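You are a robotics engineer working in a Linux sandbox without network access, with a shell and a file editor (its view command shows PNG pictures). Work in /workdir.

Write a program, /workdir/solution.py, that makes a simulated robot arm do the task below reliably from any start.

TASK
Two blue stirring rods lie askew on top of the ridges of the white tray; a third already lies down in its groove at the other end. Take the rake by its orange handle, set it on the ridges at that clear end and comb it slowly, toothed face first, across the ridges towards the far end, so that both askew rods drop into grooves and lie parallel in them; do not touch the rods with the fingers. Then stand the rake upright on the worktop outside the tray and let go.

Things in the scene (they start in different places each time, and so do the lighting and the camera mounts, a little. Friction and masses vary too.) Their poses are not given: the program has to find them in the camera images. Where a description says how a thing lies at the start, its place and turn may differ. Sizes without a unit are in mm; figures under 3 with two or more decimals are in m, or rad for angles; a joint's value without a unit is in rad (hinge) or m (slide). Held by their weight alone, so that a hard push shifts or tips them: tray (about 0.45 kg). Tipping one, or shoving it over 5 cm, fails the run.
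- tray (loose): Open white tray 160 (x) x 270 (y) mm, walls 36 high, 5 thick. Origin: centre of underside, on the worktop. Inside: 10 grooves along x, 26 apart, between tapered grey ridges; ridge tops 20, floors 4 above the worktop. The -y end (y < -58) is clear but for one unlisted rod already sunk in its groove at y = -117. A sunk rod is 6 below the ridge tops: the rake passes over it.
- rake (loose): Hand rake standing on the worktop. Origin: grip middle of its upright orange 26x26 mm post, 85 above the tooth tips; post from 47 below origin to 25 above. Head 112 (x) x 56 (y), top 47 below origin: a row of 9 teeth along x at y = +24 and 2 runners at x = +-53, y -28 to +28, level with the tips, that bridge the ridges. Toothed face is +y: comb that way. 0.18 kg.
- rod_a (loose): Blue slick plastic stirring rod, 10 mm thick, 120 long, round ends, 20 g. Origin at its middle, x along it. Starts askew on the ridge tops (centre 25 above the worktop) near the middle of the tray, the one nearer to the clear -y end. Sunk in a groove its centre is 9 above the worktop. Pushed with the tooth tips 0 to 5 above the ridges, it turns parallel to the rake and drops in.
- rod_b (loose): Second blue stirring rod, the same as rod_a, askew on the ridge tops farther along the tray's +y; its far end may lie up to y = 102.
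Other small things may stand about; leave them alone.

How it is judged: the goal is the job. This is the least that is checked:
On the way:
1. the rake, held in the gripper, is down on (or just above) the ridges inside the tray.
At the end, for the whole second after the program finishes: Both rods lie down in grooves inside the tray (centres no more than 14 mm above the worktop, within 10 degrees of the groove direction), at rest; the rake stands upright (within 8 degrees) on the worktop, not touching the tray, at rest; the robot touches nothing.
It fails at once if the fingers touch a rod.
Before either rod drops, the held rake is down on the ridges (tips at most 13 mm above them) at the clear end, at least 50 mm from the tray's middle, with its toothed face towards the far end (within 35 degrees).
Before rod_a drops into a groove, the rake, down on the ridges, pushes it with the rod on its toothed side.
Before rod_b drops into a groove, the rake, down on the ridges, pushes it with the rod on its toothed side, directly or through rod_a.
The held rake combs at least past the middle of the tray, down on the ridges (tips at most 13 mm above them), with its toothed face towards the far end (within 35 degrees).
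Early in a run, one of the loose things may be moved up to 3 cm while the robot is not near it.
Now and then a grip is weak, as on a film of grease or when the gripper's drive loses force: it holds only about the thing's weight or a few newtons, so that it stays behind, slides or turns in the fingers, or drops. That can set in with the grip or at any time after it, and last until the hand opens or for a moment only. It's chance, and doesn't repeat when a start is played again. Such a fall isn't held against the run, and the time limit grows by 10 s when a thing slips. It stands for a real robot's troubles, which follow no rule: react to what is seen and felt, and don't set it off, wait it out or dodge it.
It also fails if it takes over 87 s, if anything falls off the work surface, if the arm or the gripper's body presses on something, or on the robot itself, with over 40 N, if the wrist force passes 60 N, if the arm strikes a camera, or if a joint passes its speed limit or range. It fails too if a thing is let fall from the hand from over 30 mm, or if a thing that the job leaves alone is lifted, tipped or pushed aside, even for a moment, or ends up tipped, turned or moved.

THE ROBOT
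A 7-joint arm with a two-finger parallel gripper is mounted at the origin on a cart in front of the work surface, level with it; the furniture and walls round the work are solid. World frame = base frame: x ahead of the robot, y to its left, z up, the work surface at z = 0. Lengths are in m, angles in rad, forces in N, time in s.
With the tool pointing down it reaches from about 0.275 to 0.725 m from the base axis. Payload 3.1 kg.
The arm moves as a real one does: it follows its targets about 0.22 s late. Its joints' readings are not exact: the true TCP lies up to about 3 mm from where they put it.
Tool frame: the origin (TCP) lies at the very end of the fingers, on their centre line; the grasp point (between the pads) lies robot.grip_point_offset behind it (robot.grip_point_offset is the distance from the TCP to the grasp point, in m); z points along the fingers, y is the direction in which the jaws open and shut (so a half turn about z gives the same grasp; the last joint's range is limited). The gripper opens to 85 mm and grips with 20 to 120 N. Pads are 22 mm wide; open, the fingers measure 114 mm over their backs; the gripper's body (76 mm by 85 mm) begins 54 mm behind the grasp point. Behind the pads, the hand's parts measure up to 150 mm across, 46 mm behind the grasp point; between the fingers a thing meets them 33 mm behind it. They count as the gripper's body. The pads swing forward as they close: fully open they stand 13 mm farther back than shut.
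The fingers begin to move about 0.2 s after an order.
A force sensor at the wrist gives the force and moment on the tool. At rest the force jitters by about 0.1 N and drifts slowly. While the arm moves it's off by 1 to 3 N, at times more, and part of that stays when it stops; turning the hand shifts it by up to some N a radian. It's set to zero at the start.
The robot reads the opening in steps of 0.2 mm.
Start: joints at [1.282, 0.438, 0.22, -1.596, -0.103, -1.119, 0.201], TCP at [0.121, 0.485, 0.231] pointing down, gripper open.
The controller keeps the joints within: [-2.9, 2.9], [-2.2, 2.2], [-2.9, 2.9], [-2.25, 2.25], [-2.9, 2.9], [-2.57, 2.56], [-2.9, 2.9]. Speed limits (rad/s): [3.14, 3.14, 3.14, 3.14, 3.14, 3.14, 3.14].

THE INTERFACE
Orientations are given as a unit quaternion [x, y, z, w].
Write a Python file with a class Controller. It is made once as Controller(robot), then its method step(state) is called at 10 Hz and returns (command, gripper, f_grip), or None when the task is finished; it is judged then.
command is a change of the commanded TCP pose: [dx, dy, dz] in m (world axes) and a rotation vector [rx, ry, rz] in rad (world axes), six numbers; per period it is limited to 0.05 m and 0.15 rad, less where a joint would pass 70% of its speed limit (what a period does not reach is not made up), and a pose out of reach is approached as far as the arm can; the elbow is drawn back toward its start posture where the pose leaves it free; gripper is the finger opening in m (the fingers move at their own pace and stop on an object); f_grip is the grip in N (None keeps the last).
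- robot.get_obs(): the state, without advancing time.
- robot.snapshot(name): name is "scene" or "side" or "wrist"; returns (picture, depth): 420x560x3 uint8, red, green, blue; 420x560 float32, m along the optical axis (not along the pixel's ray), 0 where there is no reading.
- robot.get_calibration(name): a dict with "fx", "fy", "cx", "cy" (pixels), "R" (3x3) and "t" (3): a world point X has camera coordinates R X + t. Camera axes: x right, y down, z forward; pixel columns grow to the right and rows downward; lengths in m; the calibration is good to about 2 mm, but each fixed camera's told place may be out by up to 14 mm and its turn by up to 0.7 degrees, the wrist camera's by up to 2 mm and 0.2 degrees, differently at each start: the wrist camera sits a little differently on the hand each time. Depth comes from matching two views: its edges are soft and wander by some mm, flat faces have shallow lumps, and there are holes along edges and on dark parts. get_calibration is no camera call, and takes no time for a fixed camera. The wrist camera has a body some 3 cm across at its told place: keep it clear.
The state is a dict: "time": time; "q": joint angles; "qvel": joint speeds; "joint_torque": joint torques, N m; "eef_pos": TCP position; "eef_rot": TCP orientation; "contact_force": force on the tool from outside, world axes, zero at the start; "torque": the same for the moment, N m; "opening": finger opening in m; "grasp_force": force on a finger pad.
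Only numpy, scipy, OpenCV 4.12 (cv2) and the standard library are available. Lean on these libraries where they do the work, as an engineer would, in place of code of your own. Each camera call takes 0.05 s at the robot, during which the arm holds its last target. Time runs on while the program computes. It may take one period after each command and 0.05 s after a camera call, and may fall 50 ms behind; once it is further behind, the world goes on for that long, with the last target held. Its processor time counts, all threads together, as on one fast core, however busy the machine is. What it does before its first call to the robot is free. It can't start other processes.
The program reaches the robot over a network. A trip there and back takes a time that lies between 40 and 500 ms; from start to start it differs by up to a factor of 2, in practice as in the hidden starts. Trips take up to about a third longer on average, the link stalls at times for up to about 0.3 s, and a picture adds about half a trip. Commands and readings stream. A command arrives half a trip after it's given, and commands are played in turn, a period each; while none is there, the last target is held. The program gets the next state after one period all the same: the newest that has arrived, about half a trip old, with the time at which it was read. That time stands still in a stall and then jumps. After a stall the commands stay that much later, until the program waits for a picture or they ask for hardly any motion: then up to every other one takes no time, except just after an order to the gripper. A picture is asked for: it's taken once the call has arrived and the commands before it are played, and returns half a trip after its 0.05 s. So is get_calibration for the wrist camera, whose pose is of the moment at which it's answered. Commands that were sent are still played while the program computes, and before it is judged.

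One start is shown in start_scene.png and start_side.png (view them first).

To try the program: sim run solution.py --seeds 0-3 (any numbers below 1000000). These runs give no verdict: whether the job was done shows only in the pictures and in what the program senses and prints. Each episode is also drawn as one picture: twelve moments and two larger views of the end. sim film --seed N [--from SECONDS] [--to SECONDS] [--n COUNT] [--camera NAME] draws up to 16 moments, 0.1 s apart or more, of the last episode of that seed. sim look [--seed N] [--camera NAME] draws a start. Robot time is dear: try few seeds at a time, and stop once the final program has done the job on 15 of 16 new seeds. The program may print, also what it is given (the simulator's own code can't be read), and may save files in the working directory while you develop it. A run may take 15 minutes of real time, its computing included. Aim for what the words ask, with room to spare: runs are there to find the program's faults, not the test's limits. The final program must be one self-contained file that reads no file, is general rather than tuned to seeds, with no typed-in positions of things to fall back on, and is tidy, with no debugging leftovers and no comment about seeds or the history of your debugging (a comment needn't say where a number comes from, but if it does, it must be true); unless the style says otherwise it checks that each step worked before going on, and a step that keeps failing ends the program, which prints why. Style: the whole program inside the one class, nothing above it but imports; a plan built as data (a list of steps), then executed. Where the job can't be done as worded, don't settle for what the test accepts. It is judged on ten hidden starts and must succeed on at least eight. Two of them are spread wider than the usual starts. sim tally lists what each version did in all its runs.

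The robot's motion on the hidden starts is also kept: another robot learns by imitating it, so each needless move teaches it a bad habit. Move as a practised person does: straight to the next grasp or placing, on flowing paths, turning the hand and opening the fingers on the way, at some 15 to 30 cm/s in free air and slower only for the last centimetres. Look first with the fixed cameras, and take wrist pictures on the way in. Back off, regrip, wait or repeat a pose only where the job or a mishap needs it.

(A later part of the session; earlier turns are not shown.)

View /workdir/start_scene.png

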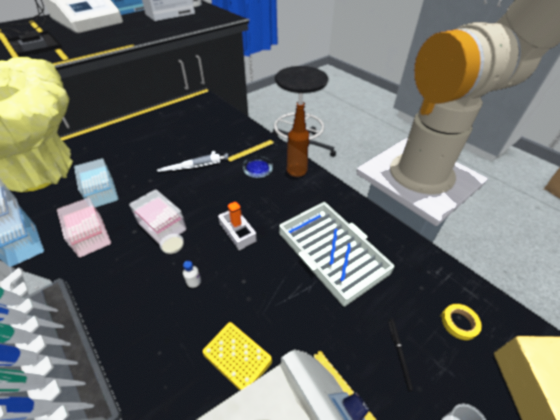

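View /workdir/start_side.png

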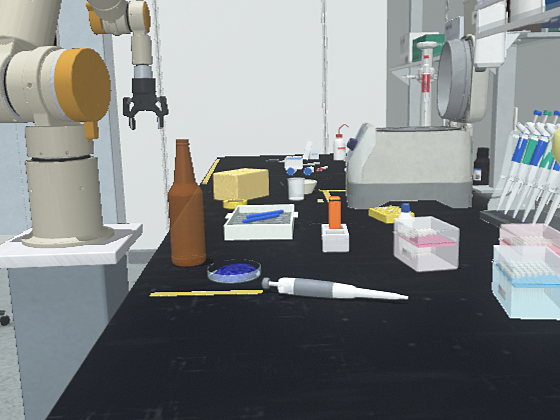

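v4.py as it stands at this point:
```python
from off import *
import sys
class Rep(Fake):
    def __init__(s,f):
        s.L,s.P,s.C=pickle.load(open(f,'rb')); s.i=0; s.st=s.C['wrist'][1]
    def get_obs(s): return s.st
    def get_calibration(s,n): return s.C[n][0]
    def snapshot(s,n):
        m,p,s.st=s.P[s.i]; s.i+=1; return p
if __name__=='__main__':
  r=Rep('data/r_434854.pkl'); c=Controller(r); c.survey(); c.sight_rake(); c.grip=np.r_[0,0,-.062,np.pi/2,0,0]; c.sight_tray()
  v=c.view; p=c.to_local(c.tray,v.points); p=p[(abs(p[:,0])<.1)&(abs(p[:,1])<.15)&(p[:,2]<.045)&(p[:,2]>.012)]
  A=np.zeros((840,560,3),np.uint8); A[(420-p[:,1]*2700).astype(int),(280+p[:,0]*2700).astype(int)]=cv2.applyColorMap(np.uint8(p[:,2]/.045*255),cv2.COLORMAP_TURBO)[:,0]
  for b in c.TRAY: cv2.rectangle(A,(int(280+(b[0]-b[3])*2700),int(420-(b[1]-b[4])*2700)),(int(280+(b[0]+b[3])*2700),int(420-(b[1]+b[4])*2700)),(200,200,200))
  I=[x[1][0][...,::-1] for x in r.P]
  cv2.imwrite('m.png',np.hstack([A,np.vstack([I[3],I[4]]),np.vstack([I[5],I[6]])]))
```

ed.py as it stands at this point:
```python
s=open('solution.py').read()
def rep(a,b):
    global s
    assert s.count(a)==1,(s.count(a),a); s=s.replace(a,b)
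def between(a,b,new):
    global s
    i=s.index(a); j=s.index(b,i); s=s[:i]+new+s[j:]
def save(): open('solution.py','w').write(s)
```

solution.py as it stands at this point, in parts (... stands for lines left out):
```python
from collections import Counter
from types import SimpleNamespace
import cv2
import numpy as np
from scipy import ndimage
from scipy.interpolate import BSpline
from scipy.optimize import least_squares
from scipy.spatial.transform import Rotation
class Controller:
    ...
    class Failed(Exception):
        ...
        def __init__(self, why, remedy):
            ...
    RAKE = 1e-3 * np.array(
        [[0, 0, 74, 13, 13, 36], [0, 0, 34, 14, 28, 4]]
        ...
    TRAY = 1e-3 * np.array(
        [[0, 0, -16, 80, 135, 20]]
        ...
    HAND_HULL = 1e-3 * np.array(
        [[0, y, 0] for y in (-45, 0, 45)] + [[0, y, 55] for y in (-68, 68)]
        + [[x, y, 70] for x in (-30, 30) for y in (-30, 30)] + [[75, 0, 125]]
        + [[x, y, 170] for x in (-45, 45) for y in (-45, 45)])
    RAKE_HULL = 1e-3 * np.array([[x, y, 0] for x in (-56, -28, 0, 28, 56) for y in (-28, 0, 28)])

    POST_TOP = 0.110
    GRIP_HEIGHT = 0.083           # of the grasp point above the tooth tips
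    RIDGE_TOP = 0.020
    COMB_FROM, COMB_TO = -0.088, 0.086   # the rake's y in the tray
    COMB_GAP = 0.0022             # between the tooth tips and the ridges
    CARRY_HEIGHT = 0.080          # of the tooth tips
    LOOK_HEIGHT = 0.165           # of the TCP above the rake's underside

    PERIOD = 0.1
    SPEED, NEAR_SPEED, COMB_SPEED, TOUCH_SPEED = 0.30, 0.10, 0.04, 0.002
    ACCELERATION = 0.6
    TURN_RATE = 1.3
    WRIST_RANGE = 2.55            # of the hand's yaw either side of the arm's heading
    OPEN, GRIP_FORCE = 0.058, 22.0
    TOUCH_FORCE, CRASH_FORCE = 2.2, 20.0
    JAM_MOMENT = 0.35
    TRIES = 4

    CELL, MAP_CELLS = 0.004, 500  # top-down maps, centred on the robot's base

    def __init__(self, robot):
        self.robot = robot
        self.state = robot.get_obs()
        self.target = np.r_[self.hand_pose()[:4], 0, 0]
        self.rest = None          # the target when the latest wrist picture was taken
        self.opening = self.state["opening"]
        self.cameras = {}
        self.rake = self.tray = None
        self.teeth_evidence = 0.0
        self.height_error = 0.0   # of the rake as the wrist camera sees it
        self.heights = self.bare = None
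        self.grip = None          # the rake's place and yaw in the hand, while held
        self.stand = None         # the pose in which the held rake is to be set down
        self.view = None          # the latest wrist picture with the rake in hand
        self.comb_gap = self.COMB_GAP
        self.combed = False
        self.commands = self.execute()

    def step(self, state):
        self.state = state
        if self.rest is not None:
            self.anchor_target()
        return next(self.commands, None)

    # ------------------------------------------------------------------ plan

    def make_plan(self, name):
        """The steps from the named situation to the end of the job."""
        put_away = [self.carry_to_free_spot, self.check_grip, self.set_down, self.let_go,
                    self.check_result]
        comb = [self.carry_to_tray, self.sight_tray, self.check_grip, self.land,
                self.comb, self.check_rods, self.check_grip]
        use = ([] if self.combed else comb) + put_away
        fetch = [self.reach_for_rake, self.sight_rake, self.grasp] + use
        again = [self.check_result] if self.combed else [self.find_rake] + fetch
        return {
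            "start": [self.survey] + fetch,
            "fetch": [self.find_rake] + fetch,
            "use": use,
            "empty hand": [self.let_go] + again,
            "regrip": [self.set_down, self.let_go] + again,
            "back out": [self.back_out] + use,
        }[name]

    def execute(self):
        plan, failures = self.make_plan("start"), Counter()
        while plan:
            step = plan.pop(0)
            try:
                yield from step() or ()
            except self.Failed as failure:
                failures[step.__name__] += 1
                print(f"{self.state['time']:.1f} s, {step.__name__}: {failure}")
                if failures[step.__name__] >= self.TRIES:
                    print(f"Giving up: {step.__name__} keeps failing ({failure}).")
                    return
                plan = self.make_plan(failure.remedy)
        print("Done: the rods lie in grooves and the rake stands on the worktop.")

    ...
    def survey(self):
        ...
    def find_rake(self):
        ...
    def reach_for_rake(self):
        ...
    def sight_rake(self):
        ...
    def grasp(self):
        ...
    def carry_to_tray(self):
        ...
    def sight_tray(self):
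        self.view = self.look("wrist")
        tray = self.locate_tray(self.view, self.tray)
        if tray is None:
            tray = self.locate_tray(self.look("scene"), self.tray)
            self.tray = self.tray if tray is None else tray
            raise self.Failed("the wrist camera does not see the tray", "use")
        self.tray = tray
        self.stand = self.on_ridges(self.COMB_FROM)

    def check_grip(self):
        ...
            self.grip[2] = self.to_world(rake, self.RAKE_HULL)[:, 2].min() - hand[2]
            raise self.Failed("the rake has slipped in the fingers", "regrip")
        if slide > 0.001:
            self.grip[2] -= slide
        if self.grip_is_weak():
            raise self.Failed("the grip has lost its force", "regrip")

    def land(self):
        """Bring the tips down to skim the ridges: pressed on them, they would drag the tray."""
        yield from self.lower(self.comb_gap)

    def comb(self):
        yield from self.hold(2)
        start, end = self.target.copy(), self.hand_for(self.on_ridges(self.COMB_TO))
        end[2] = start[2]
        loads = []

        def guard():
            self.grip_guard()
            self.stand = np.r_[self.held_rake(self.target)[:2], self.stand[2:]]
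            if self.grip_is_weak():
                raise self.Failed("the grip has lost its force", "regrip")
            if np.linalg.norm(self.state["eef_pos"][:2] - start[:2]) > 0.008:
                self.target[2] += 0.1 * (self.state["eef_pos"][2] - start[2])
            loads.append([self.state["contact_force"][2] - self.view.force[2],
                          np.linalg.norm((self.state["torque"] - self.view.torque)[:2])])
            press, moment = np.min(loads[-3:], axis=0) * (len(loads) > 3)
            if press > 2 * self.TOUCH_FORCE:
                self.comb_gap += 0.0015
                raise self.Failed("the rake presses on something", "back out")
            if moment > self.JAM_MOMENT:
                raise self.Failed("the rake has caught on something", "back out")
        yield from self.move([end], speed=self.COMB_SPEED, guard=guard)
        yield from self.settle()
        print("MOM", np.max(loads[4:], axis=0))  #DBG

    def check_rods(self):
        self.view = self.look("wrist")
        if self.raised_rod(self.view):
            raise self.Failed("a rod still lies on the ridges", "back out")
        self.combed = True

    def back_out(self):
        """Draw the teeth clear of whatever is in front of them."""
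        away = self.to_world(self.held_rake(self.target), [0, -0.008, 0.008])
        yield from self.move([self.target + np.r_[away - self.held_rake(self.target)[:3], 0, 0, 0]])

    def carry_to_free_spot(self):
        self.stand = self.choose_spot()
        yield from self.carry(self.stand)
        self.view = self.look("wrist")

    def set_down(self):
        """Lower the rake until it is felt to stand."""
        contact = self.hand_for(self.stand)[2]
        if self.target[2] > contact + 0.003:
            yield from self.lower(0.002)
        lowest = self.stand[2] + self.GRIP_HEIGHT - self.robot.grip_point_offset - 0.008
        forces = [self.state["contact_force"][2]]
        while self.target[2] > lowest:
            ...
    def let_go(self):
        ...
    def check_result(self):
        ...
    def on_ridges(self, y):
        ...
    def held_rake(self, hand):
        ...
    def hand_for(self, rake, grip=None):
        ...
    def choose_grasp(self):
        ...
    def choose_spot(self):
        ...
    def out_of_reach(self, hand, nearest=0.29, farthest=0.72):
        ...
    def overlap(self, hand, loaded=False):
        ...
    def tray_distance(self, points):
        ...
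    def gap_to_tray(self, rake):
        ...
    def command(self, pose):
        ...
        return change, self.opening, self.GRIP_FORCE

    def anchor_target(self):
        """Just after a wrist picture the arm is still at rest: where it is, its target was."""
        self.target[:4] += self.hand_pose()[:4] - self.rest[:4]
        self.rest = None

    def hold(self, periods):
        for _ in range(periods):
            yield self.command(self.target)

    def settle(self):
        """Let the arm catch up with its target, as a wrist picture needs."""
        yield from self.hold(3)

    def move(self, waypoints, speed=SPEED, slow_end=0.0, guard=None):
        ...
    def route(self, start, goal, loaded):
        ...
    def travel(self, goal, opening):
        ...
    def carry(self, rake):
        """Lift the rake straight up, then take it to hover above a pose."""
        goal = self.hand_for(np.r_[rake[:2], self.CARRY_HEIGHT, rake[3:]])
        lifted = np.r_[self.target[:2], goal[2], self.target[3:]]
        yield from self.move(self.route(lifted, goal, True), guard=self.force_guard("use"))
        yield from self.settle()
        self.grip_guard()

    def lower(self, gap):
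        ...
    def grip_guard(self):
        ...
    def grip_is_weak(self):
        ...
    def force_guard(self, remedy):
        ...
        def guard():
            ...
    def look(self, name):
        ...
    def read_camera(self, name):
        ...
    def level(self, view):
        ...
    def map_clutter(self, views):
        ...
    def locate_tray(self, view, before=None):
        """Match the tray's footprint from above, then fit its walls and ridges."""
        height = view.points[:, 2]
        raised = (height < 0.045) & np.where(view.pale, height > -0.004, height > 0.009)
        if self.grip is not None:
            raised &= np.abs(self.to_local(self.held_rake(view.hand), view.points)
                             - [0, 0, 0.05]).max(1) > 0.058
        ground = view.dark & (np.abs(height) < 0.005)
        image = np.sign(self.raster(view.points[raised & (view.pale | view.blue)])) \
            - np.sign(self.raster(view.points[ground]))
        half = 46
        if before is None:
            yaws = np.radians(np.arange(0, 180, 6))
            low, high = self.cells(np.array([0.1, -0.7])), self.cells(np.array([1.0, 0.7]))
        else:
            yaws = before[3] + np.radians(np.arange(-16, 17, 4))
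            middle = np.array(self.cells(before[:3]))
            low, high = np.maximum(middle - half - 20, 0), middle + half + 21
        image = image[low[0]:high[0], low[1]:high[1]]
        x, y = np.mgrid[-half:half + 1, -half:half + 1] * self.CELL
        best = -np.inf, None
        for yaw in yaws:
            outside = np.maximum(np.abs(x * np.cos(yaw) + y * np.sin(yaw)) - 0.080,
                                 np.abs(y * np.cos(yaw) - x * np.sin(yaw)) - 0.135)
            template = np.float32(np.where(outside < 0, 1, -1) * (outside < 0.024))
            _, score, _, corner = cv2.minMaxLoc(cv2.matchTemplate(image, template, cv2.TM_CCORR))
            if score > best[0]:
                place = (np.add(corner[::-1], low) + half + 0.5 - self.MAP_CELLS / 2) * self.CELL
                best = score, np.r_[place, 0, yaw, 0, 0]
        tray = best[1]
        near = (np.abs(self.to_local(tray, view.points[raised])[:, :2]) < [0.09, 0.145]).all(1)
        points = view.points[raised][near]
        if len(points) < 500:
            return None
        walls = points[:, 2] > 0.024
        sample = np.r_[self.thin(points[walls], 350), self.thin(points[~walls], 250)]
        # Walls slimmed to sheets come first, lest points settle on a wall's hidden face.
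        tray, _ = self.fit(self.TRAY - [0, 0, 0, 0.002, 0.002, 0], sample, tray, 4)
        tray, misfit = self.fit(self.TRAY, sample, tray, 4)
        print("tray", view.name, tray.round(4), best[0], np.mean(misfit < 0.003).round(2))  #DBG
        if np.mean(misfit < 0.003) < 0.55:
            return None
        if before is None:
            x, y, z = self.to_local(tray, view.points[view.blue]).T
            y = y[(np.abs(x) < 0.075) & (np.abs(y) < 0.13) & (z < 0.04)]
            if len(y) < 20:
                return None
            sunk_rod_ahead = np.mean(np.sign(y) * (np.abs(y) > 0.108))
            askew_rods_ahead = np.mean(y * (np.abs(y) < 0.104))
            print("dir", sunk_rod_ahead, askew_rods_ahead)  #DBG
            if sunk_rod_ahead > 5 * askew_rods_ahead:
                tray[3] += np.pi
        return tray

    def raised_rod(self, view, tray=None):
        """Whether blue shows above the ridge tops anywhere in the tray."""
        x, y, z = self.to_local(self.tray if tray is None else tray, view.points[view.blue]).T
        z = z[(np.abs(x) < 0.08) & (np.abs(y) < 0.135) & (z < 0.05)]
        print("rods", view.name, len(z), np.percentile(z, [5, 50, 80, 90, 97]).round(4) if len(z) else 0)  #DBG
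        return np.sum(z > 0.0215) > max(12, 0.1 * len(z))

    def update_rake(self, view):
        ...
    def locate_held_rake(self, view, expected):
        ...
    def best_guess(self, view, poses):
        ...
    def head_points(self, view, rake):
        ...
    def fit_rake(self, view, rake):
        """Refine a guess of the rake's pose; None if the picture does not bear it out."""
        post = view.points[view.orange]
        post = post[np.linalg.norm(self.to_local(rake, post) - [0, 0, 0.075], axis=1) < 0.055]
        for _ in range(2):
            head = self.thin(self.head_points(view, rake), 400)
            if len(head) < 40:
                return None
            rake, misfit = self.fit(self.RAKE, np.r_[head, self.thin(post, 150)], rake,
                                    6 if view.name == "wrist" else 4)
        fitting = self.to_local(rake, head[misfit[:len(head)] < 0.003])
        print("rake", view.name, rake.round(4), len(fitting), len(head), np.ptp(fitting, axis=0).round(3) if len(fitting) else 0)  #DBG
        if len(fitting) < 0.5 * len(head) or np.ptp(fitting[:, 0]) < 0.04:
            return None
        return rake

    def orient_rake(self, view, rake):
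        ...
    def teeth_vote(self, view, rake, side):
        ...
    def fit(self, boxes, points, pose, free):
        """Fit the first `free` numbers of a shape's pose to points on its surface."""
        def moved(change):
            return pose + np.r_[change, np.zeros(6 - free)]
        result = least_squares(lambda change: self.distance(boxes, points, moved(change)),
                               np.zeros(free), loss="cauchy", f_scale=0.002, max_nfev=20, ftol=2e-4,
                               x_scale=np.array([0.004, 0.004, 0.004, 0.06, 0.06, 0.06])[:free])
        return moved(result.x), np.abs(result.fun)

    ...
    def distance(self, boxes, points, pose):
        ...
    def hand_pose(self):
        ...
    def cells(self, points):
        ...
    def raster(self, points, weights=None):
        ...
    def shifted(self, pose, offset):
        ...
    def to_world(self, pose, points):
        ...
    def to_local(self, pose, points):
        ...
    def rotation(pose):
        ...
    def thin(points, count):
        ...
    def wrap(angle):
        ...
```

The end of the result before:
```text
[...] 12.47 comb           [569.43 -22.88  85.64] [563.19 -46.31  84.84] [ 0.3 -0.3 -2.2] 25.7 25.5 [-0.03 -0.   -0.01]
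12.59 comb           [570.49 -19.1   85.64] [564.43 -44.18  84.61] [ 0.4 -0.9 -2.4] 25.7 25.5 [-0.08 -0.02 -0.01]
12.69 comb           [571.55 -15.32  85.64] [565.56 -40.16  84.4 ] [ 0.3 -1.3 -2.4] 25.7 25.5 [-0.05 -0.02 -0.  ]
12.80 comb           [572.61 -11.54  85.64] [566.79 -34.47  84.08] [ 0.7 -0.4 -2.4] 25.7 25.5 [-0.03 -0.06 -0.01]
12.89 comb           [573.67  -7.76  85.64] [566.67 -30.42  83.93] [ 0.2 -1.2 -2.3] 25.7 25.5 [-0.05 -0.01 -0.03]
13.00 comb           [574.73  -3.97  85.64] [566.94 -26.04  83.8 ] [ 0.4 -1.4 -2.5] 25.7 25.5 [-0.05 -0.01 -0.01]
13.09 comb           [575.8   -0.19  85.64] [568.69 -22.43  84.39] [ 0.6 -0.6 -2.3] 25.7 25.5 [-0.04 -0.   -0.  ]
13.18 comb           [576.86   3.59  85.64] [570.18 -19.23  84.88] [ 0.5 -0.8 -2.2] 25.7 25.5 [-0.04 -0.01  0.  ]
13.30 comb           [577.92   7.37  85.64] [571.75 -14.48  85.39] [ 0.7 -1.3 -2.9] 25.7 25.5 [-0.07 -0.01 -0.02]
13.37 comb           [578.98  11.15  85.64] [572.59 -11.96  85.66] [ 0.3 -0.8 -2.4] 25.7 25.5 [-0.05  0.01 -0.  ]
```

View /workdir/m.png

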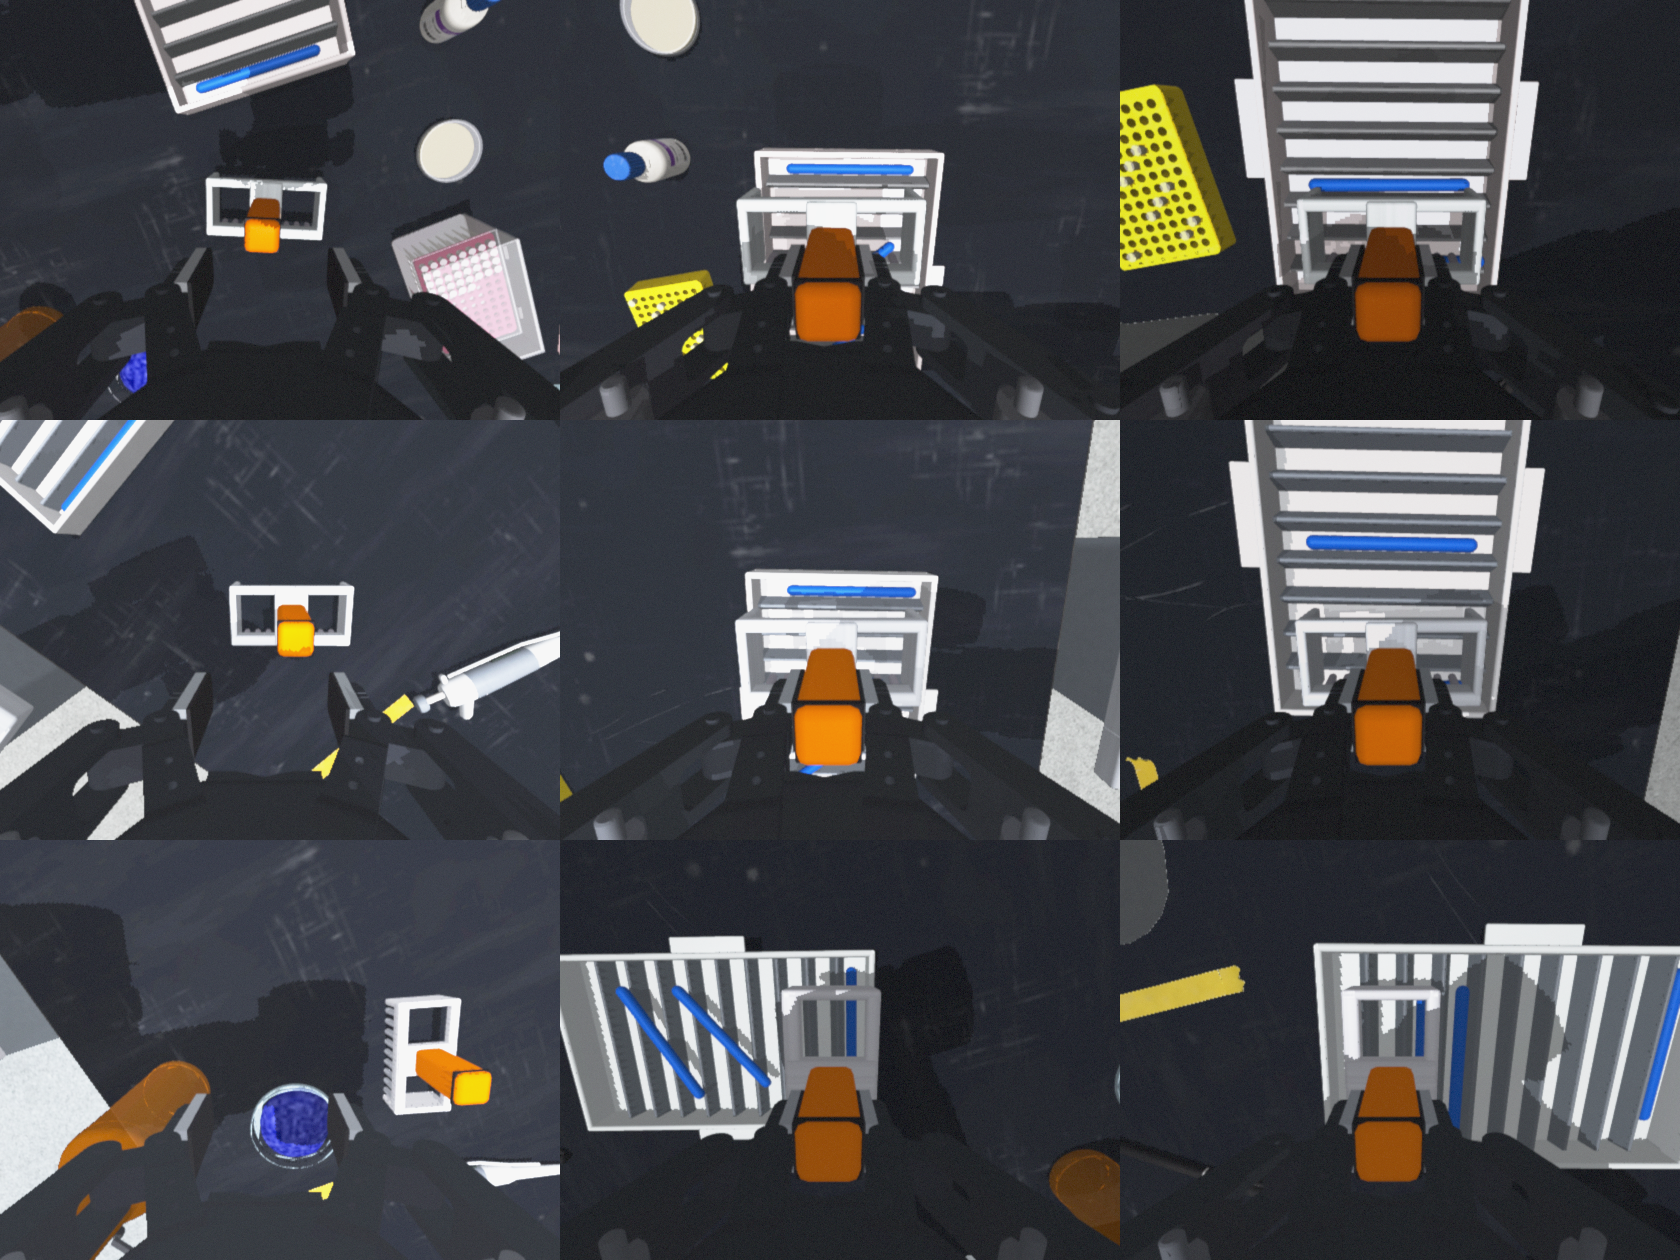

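```bash
cd /workdir; awk '$1>15.3&&$1<18.4' data/live_475498.txt; cat > v5.py <<'E'
from v4 import *
r=Rep('data/r_475498.pkl'); c=Controller(r); c.survey(); t0=c.tray.copy(); c.sight_rake()
r.i=2; c.locate_tray(c.look('wrist'),t0)
c.grip=np.r_[0,0,-.063,np.pi/2,0,0]; c.sight_tray()
for i in range(2): c.locate_tray(c.look('wrist'),c.tray)
c.grip=None;c.locate_tray(c.look('wrist'),c.tray); c.locate_tray(c.look('scene'),c.tray)
cv2.imwrite('m.png',np.hstack([cv2.resize(r.P[i][1][0][180:380,160:400,::-1],None,fx=3,fy=3) for i in (0,-1)]))
E
python3 v5.py | grep tray
```

View /workdir/m.png

```text
15.41 comb           [652.41 101.12  85.32] [652.13  82.31  85.3 ] [ 0.4 -1.1 -1.8] 25.7 24.1 [-0.07 -0.04 -0.03]
15.50 comb           [652.35 105.04  85.32] [651.96  85.88  85.41] [-0.  -1.  -1.8] 25.7 24.1 [-0.06 -0.   -0.05]
15.60 comb           [652.29 108.97  85.32] [652.85  88.4   86.18] [ 0.6 -0.3 -2. ] 25.7 24.1 [-0.06 -0.04 -0.02]
15.70 comb           [652.23 112.9   85.32] [653.34  90.69  86.71] [ 0.5 -1.4 -2.3] 25.7 24.1 [-0.12 -0.02 -0.03]
15.81 comb           [652.17 116.83  85.32] [653.62  94.92  87.22] [ 0.5 -1.  -1.6] 25.7 24.1 [-0.07 -0.04 -0.02]
15.91 comb           [652.11 120.75  85.32] [653.8   98.97  87.44] [ 0.1 -0.8 -1.4] 25.7 24.1 [-0.07 -0.03 -0.02]
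16.01 comb           [652.05 124.68  85.32] [653.25 102.85  86.41] [ 0.3 -1.  -1.7] 25.7 24.1 [-0.06 -0.03 -0.01]
16.11 comb           [652.01 127.23  85.32] [652.98 105.93  85.85] [ 0.2 -2.  -1.1] 25.7 24.1 [-0.41  0.   -0.03]
16.21 comb           [652.01 127.23  85.34] [652.95 109.87  85.48] [ 0.8 -2.7 -1.1] 25.7 24.2 [-0.47 -0.05 -0.03]
16.31 comb           [652.01 127.23  85.34] [652.77 114.29  85.13] [ 0.8 -2.4 -1.1] 25.7 24.1 [-0.45 -0.06 -0.05]
16.41 comb           [652.01 127.23  85.34] [652.64 118.33  84.85] [ 0.4 -2.6 -1. ] 25.7 24.1 [-0.48 -0.04 -0.04]
16.51 carry_to_free_ [652.   127.23  88.29] [652.56 122.2   84.66] [ 0.8 -2.  -1. ] 25.7 24.1 [-0.46 -0.06 -0.05]
17.04 carry_to_free_ [651.79 127.24  97.11] [652.65 127.36  84.52] [ 0.1 -2.2 -1.1] 25.7 24.1 [-0.43  0.01 -0.02]
17.12 carry_to_free_ [650.71 127.26 111.73] [652.67 127.39  84.53] [ 0.1 -2.3 -1.1] 25.7 24.1 [-0.48  0.03 -0.03]
17.21 carry_to_free_ [646.99 127.34 129.63] [652.68 127.41  84.53] [ 0.3 -2.3 -1.2] 25.7 24.1 [-0.5   0.02 -0.03]
17.33 carry_to_free_ [640.   127.49 140.79] [651.1  127.62  84.54] [ 1.3 -2.1 -0.7] 25.7 24.2 [-0.45 -0.18 -0.04]
17.43 carry_to_free_ [630.19 127.7  143.12] [648.52 127.9   87.58] [-0.  -0.8 -3.2] 25.7 24.1 [-0.06  0.02 -0.03]
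17.53 carry_to_free_ [615.02 128.02 143.12] [649.17 128.57 102.25] [ 0.7 -0.6 -2. ] 25.7 24.1 [-0.06 -0.07 -0.04]
17.63 carry_to_free_ [593.98 128.47 143.12] [648.54 129.11 119.57] [-0.5 -0.9 -1.7] 25.7 24.1 [-0.06  0.02 -0.04]
17.73 carry_to_free_ [567.08 129.04 143.12] [647.49 129.58 134.07] [ 1.8 -1.5 -0.1] 25.7 24.1 [-0.13 -0.14 -0.04]
17.83 carry_to_free_ [537.41 129.67 143.12] [634.84 128.96 140.37] [-0.6  0.3 -2.2] 25.7 24.1 [-0.01  0.09 -0.02]
17.93 carry_to_free_ [510.99 130.23 143.12] [624.14 124.78 142.51] [ 2.  -2.4 -1.8] 25.7 24.1 [-0.16 -0.14 -0.03]
18.03 carry_to_free_ [490.44 130.67 143.12] [606.27 125.6  144.02] [ 1.6  0.3 -0.1] 25.7 24.1 [-0.05 -0.12 -0.02]
18.13 carry_to_free_ [475.77 130.98 143.12] [584.67 126.8  144.67] [ 1.2 -0.8 -1.4] 25.7 24.1 [-0.05 -0.11 -0.03]
18.24 carry_to_free_ [467.02 131.17 143.12] [556.5  127.98 145.33] [-0.2 -0.2 -1.5] 25.7 24.1 [-0.06 -0.06 -0.04]
18.33 carry_to_free_ [464.01 131.23 143.12] [532.39 128.77 145.89] [-0.7  0.2 -1.4] 25.7 24.1 [-0.02 -0.01 -0.02]
tray scene [0.6672 0.0392 0.0033 0.0144 0.     0.    ] 2665.99951171875 0.78
tray wrist [ 0.6569  0.0391 -0.0014  0.0158  0.      0.    ] 1075.0 0.94
tray wrist [ 0.6523  0.0415 -0.0047  0.0153  0.      0.    ] 1031.0 0.92
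tray wrist [ 0.6552  0.1147 -0.0014  0.0036  0.      0.    ] 1259.0 0.88
tray wrist [ 0.6506  0.0901 -0.001   0.0081  0.      0.    ] 2214.0 0.78
tray wrist [0.6518 0.0901 0.0008 0.0101 0.     0.    ] 2479.0 0.78
tray scene [ 0.6664  0.0617  0.0017 -0.0003  0.      0.    ] 2771.0 0.81
```

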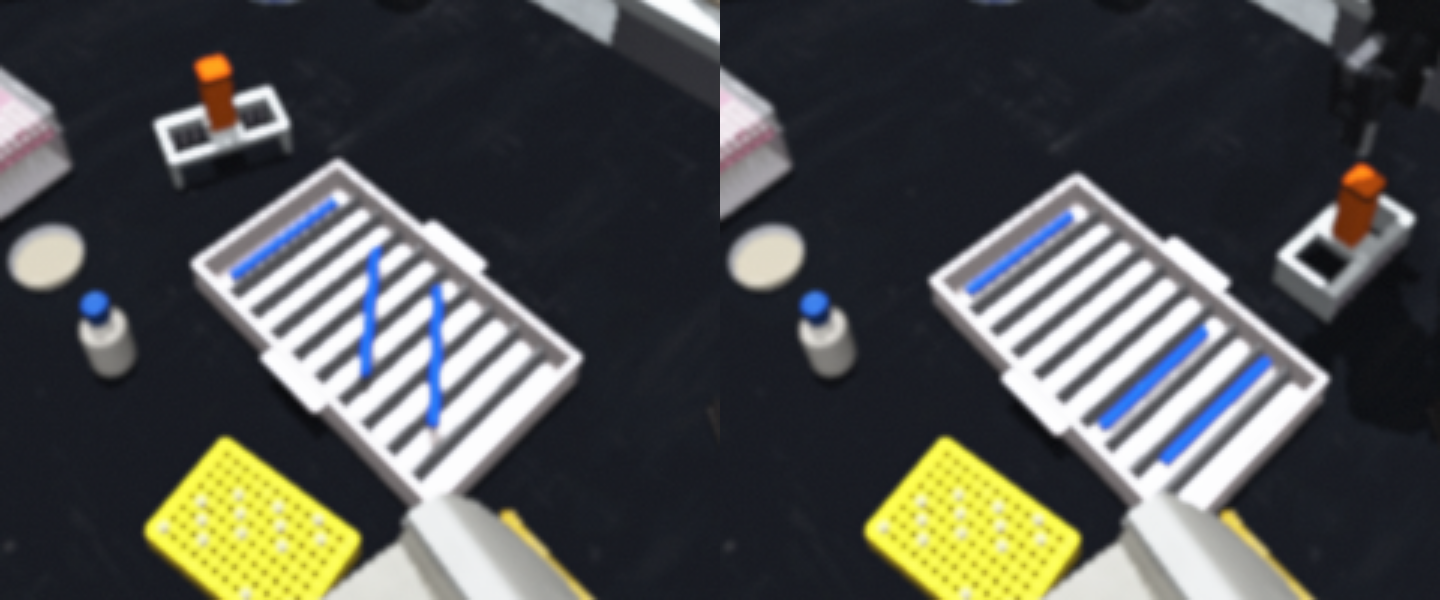

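```bash
cd /workdir; sim film --seed 5 --from 15.0 --to 18.0 --camera scene; sim film --seed 5 --from 15.0 --to 18.0 --camera wrist; ls -t pics | head -3
```

```text
picture: /workdir/pics/part_1_5.png
picture: /workdir/pics/part_2_5.png
part_2_5.png
part_1_5.png
film_17_6.png
```

View /workdir/pics/part_1_5.png

View /workdir/pics/part_2_5.png

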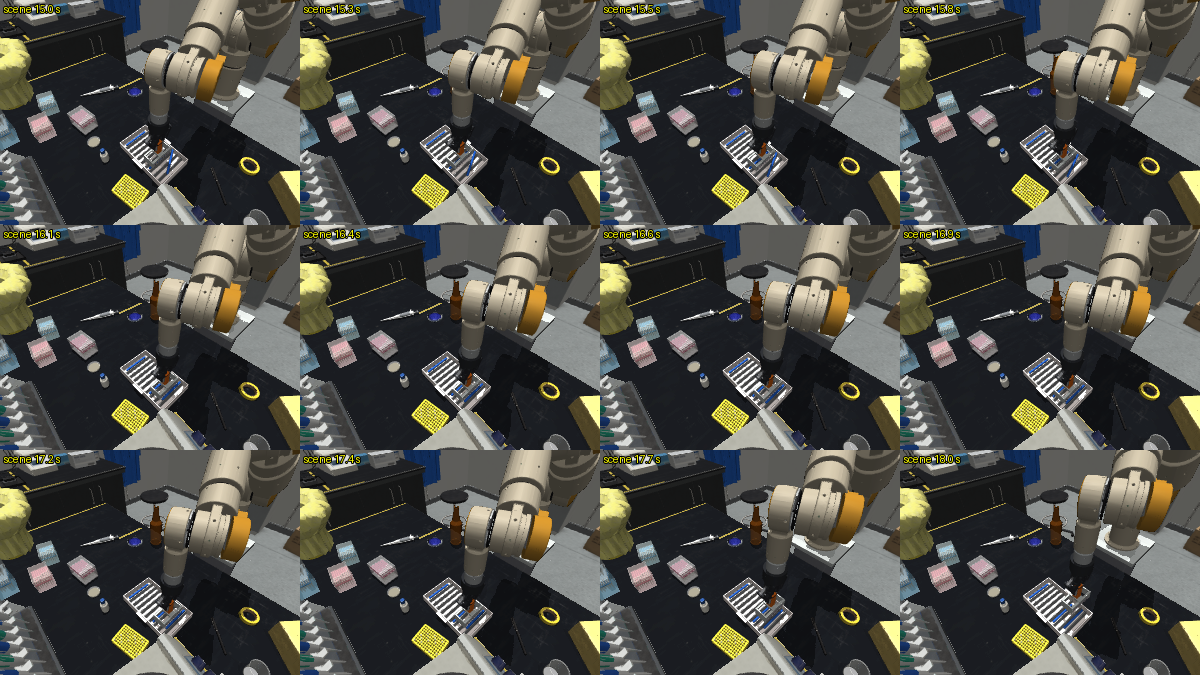

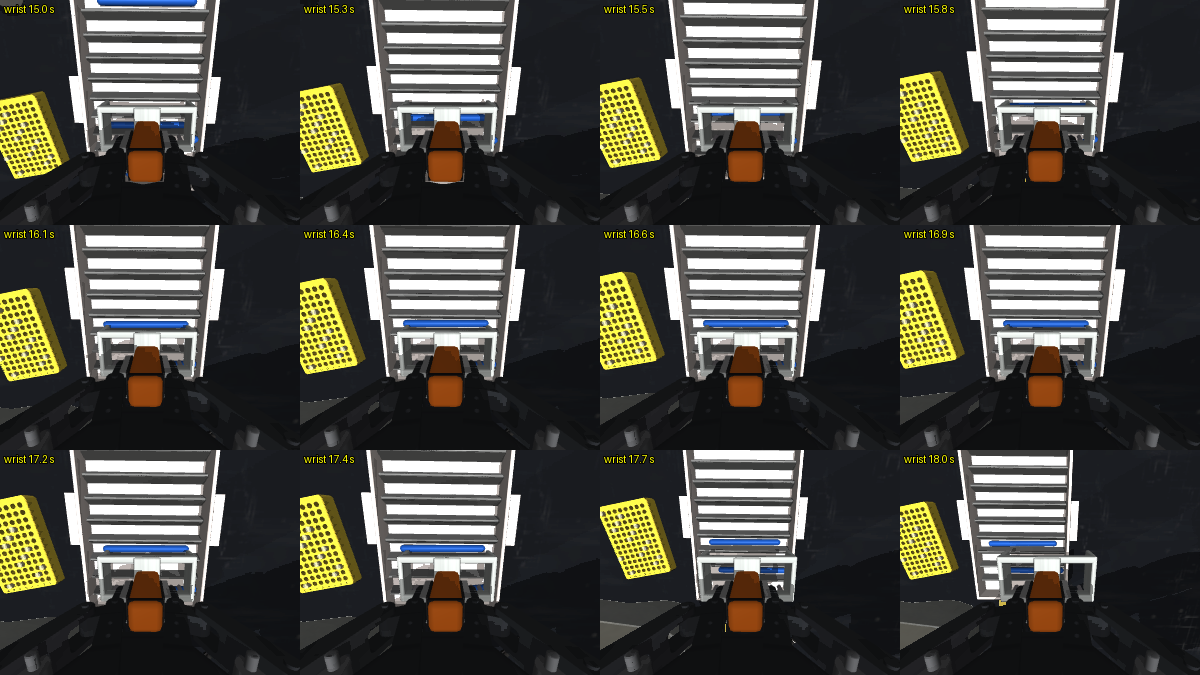

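```bash
cd /workdir; python3 - <<'E'
from ed import *
rep("0.30, 0.10, 0.04, 0.002","0.30, 0.10, 0.03, 0.002")
rep("JAM_MOMENT = 0.35","JAM_MOMENT = 0.22")
rep("-0.088, 0.086","-0.093, 0.085")
rep("COMB_GAP = 0.0022 ","COMB_GAP = 0.0018 ")
between("    def make_plan","    def execute",'''    def make_plan(self, name):
        """The steps from the named situation to the end of the job."""
        put_away = [self.carry_to_free_spot, self.check_grip, self.set_down, self.let_go,
                    self.check_result]
        stroke = [self.comb, self.check_rods, self.check_grip]
        to_tray = [self.carry_to_tray, self.sight_tray, self.check_grip, self.land]
        use = ([] if self.combed else to_tray + stroke) + put_away
        fetch = [self.reach_for_rake, self.sight_rake, self.grasp] + use
        again = [self.check_result] if self.combed else [self.find_rake] + fetch
        return {
            "start": [self.survey] + fetch,
            "fetch": [self.find_rake] + fetch,
            "use": use,
            "empty hand": [self.let_go] + again,
            "regrip": [self.set_down, self.let_go] + again,
            "ease back": [self.ease_back, self.check_grip] + stroke + put_away,
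        }[name]

''')
between("    def land","    def carry_to_free_spot",'''    def land(self):
        """Bring the tips down to skim the ridges: pressed on them, they would drag the tray."""
        yield from self.lower(self.comb_gap + self.OVERSHOOT)
        yield from self.hold(2)

    def comb(self):
        start = self.held_rake(self.target)
        end = self.shifted(self.hand_for(self.on_ridges(self.COMB_TO)), [0, 0, self.comb_gap])
        skimming = np.r_[0.8 * self.target[:2] + 0.2 * end[:2], end[2:]]
        loads, places = [], []

        def guard():
            self.grip_guard()
            self.stand = np.r_[self.held_rake(self.target)[:2], self.stand[2:]]
            if self.grip_is_weak():
                raise self.Failed("the grip has lost its force", "regrip")
            loads.append([self.state["contact_force"][2] - self.unloaded.force[2],
                          np.linalg.norm((self.state["torque"] - self.unloaded.torque)[:2])])
            places.append(self.state["eef_pos"][:2])
            if len(loads) < 7:
                return
            press, moment = np.min(loads[-3:], axis=0)
            if moment > self.JAM_MOMENT or press > 2 * self.TOUCH_FORCE:
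                # The light tray goes along with a caught rake.
                self.tray[:2] += self.target[:2] - places[-3]
                if press > 2 * self.TOUCH_FORCE:
                    self.comb_gap += 0.0015
                raise self.Failed("the rake has caught on something", "ease back")
        yield from self.move([skimming, end], speed=self.COMB_SPEED, guard=guard)
        yield from self.hold(3, guard)
        print("MOM", np.max(loads[4:], axis=0))  #DBG

    def ease_back(self):
        """Draw the teeth back a little, so that a pinched rod can drop."""
        back = self.shifted(self.held_rake(self.target), [0, -0.012, 0.002])
        if self.to_local(self.tray, back[:3])[1] < self.COMB_FROM:
            raise self.Failed("there is no room behind the rake", "use")
        yield from self.move([self.hand_for(back)], speed=self.NEAR_SPEED, guard=self.grip_guard)
        yield from self.settle()
        self.view = self.look("wrist")

    def check_rods(self):
        self.view = self.look("wrist")
        if self.raised_rod(self.view, self.tray):
            raise self.Failed("a rod still lies on the ridges", "use")
        self.combed = True

''')
rep("        start = self.held_rake(self.target)\n","")
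rep('''        self.view = self.look("wrist")
        tray = self.locate''','''        self.view = self.unloaded = self.look("wrist")
        tray = self.locate''')
rep('''        self.comb_gap = self.COMB_GAP
''','''        self.unloaded = None      # the one taken over the tray, with the rake hanging free
        self.comb_gap = self.COMB_GAP
''')
rep("    CARRY_HEIGHT","    OVERSHOOT = 0.0012            # allowed for at the end of a descent\n    CARRY_HEIGHT")
rep('''    def hold(self, periods):
        for _ in range(periods):
            yield self.command(self.target)
''','''    def hold(self, periods, guard=None):
        for _ in range(periods):
            yield self.command(self.target)
            if guard:
                guard()
''')
rep("def raised_rod(self, view, tray=None)","def raised_rod(self, view, tray)")
rep("self.tray if tray is None else tray, view.points[view.blue]","tray, view.points[view.blue]")
rep("max(12, 0.1 * len(z))","max(12, 0.06 * len(z))")
rep('''        # Walls slimmed''','''        tray[2] = self.height_error if view.name == "wrist" else 0.0
        # Walls slimmed''')
rep("0.002, 0.002, 0], sample, tray, 4)","0.002, 0.002, 0], sample, tray, [0, 1, 3])")
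rep("self.TRAY, sample, tray, 4)","self.TRAY, sample, tray, [0, 1, 3])")
rep('''6 if view.name == "wrist" else 4)''','''np.arange(6 if view.name == "wrist" else 4))''')
rep("Fit the first `free` numbers of","Fit the `free` entries of")
rep("pose + np.r_[change, np.zeros(6 - free)]","pose + change @ np.eye(6)[free]")
rep("np.zeros(free),","np.zeros(len(free)),")
rep("[:free])","[free])")
rep("np.mean(misfit < 0.003) < 0.55","np.mean(misfit < 0.004) < 0.5")
save()
E
cat > v6.py <<'E'
from v4 import *
import glob,io,contextlib
for f in sorted(glob.glob('data/r_*.pkl')):
  print(f); r=Rep(f); c=Controller(r); c.survey(); r.i=0; v=c.look('scene'); print(c.raised_rod(v,c.tray))
  r.i=len(r.P)-1; v=c.look('scene'); print(c.raised_rod(v,c.locate_tray(v,c.tray)))
E
python3 v6.py | grep -E "tray|rods|True|False|data"; python3 v5.py | grep tray
```

```text
data/r_434854.pkl
tray scene [0.5827 0.0244 0.     2.8443 0.     0.    ] 2779.999755859375 0.77
rods scene 322 [0.011  0.0261 0.0286 0.0295 0.0303]
True
tray scene [0.5821 0.0243 0.     5.9859 0.     0.    ] 2848.0 0.86
rods scene 354 [0.0097 0.0127 0.0145 0.0155 0.0169]
False
data/r_438394.pkl
tray scene [0.6103 0.0609 0.     0.0546 0.     0.    ] 2840.99951171875 0.76
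rods scene 339 [0.0109 0.0257 0.0285 0.0296 0.0307]
True
tray scene [0.61   0.0617 0.     0.0568 0.     0.    ] 2921.0 0.88
rods scene 347 [0.0096 0.0127 0.0143 0.0151 0.0161]
False
data/r_453320.pkl
tray scene [0.5474 0.014  0.     2.8926 0.     0.    ] 2678.99951171875 0.76
rods scene 315 [0.0107 0.0249 0.0278 0.029  0.0304]
True
tray scene [0.549  0.0162 0.     6.0438 0.     0.    ] 2742.0 0.85
rods scene 173 [0.0095 0.0133 0.0152 0.0167 0.0179]
False
data/r_461770.pkl
tray scene [0.4734 0.0207 0.     3.0848 0.     0.    ] 2587.99951171875 0.75
rods scene 226 [0.0084 0.0243 0.0277 0.0288 0.0302]
True
tray scene [0.4736 0.0211 0.     6.2043 0.     0.    ] 2641.0 0.82
rods scene 159 [0.0069 0.0113 0.0129 0.0137 0.015 ]
False
data/r_466572.pkl
tray scene [0.6555 0.0875 0.     0.2725 0.     0.    ] 2821.999755859375 0.78
rods scene 449 [0.0096 0.0244 0.0278 0.0289 0.0299]
True
tray scene [0.6559 0.0875 0.     0.2782 0.     0.    ] 2888.0 0.87
rods scene 463 [0.0092 0.0121 0.0135 0.0142 0.0151]
False
data/r_468405.pkl
tray scene [0.5009 0.0327 0.     2.8989 0.     0.    ] 2583.99951171875 0.76
rods scene 277 [0.0098 0.0239 0.027  0.0281 0.029 ]
True
tray scene [0.5013 0.0326 0.     6.0372 0.     0.    ] 2754.0 0.83
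rods scene 179 [0.0094 0.0123 0.0139 0.0154 0.0176]
False
data/r_475498.pkl
tray scene [0.6671 0.0394 0.     0.0122 0.     0.    ] 2665.99951171875 0.76
rods scene 414 [0.0109 0.0243 0.0276 0.0284 0.0295]
True
tray scene [ 0.6664  0.0627  0.     -0.0006  0.      0.    ] 2766.0 0.82
rods scene 530 [0.0091 0.012  0.0137 0.0143 0.0152]
False
tray scene [0.6671 0.0394 0.     0.0122 0.     0.    ] 2665.99951171875 0.76
tray wrist [ 0.6569  0.0391 -0.0012  0.0157  0.      0.    ] 1076.0 0.94
tray wrist [ 0.6523  0.0429 -0.0012  0.0117  0.      0.    ] 1025.0 0.82
tray wrist [ 0.6553  0.0875 -0.0012  0.0028  0.      0.    ] 1252.0 0.89
tray wrist [ 0.6529  0.0896 -0.0012 -0.0184  0.      0.    ] 2213.0 0.75
tray wrist [ 0.6517  0.0899 -0.0012  0.0099  0.      0.    ] 2480.0 0.76
tray scene [ 0.6664  0.0627  0.     -0.0006  0.      0.    ] 2766.0 0.82
```

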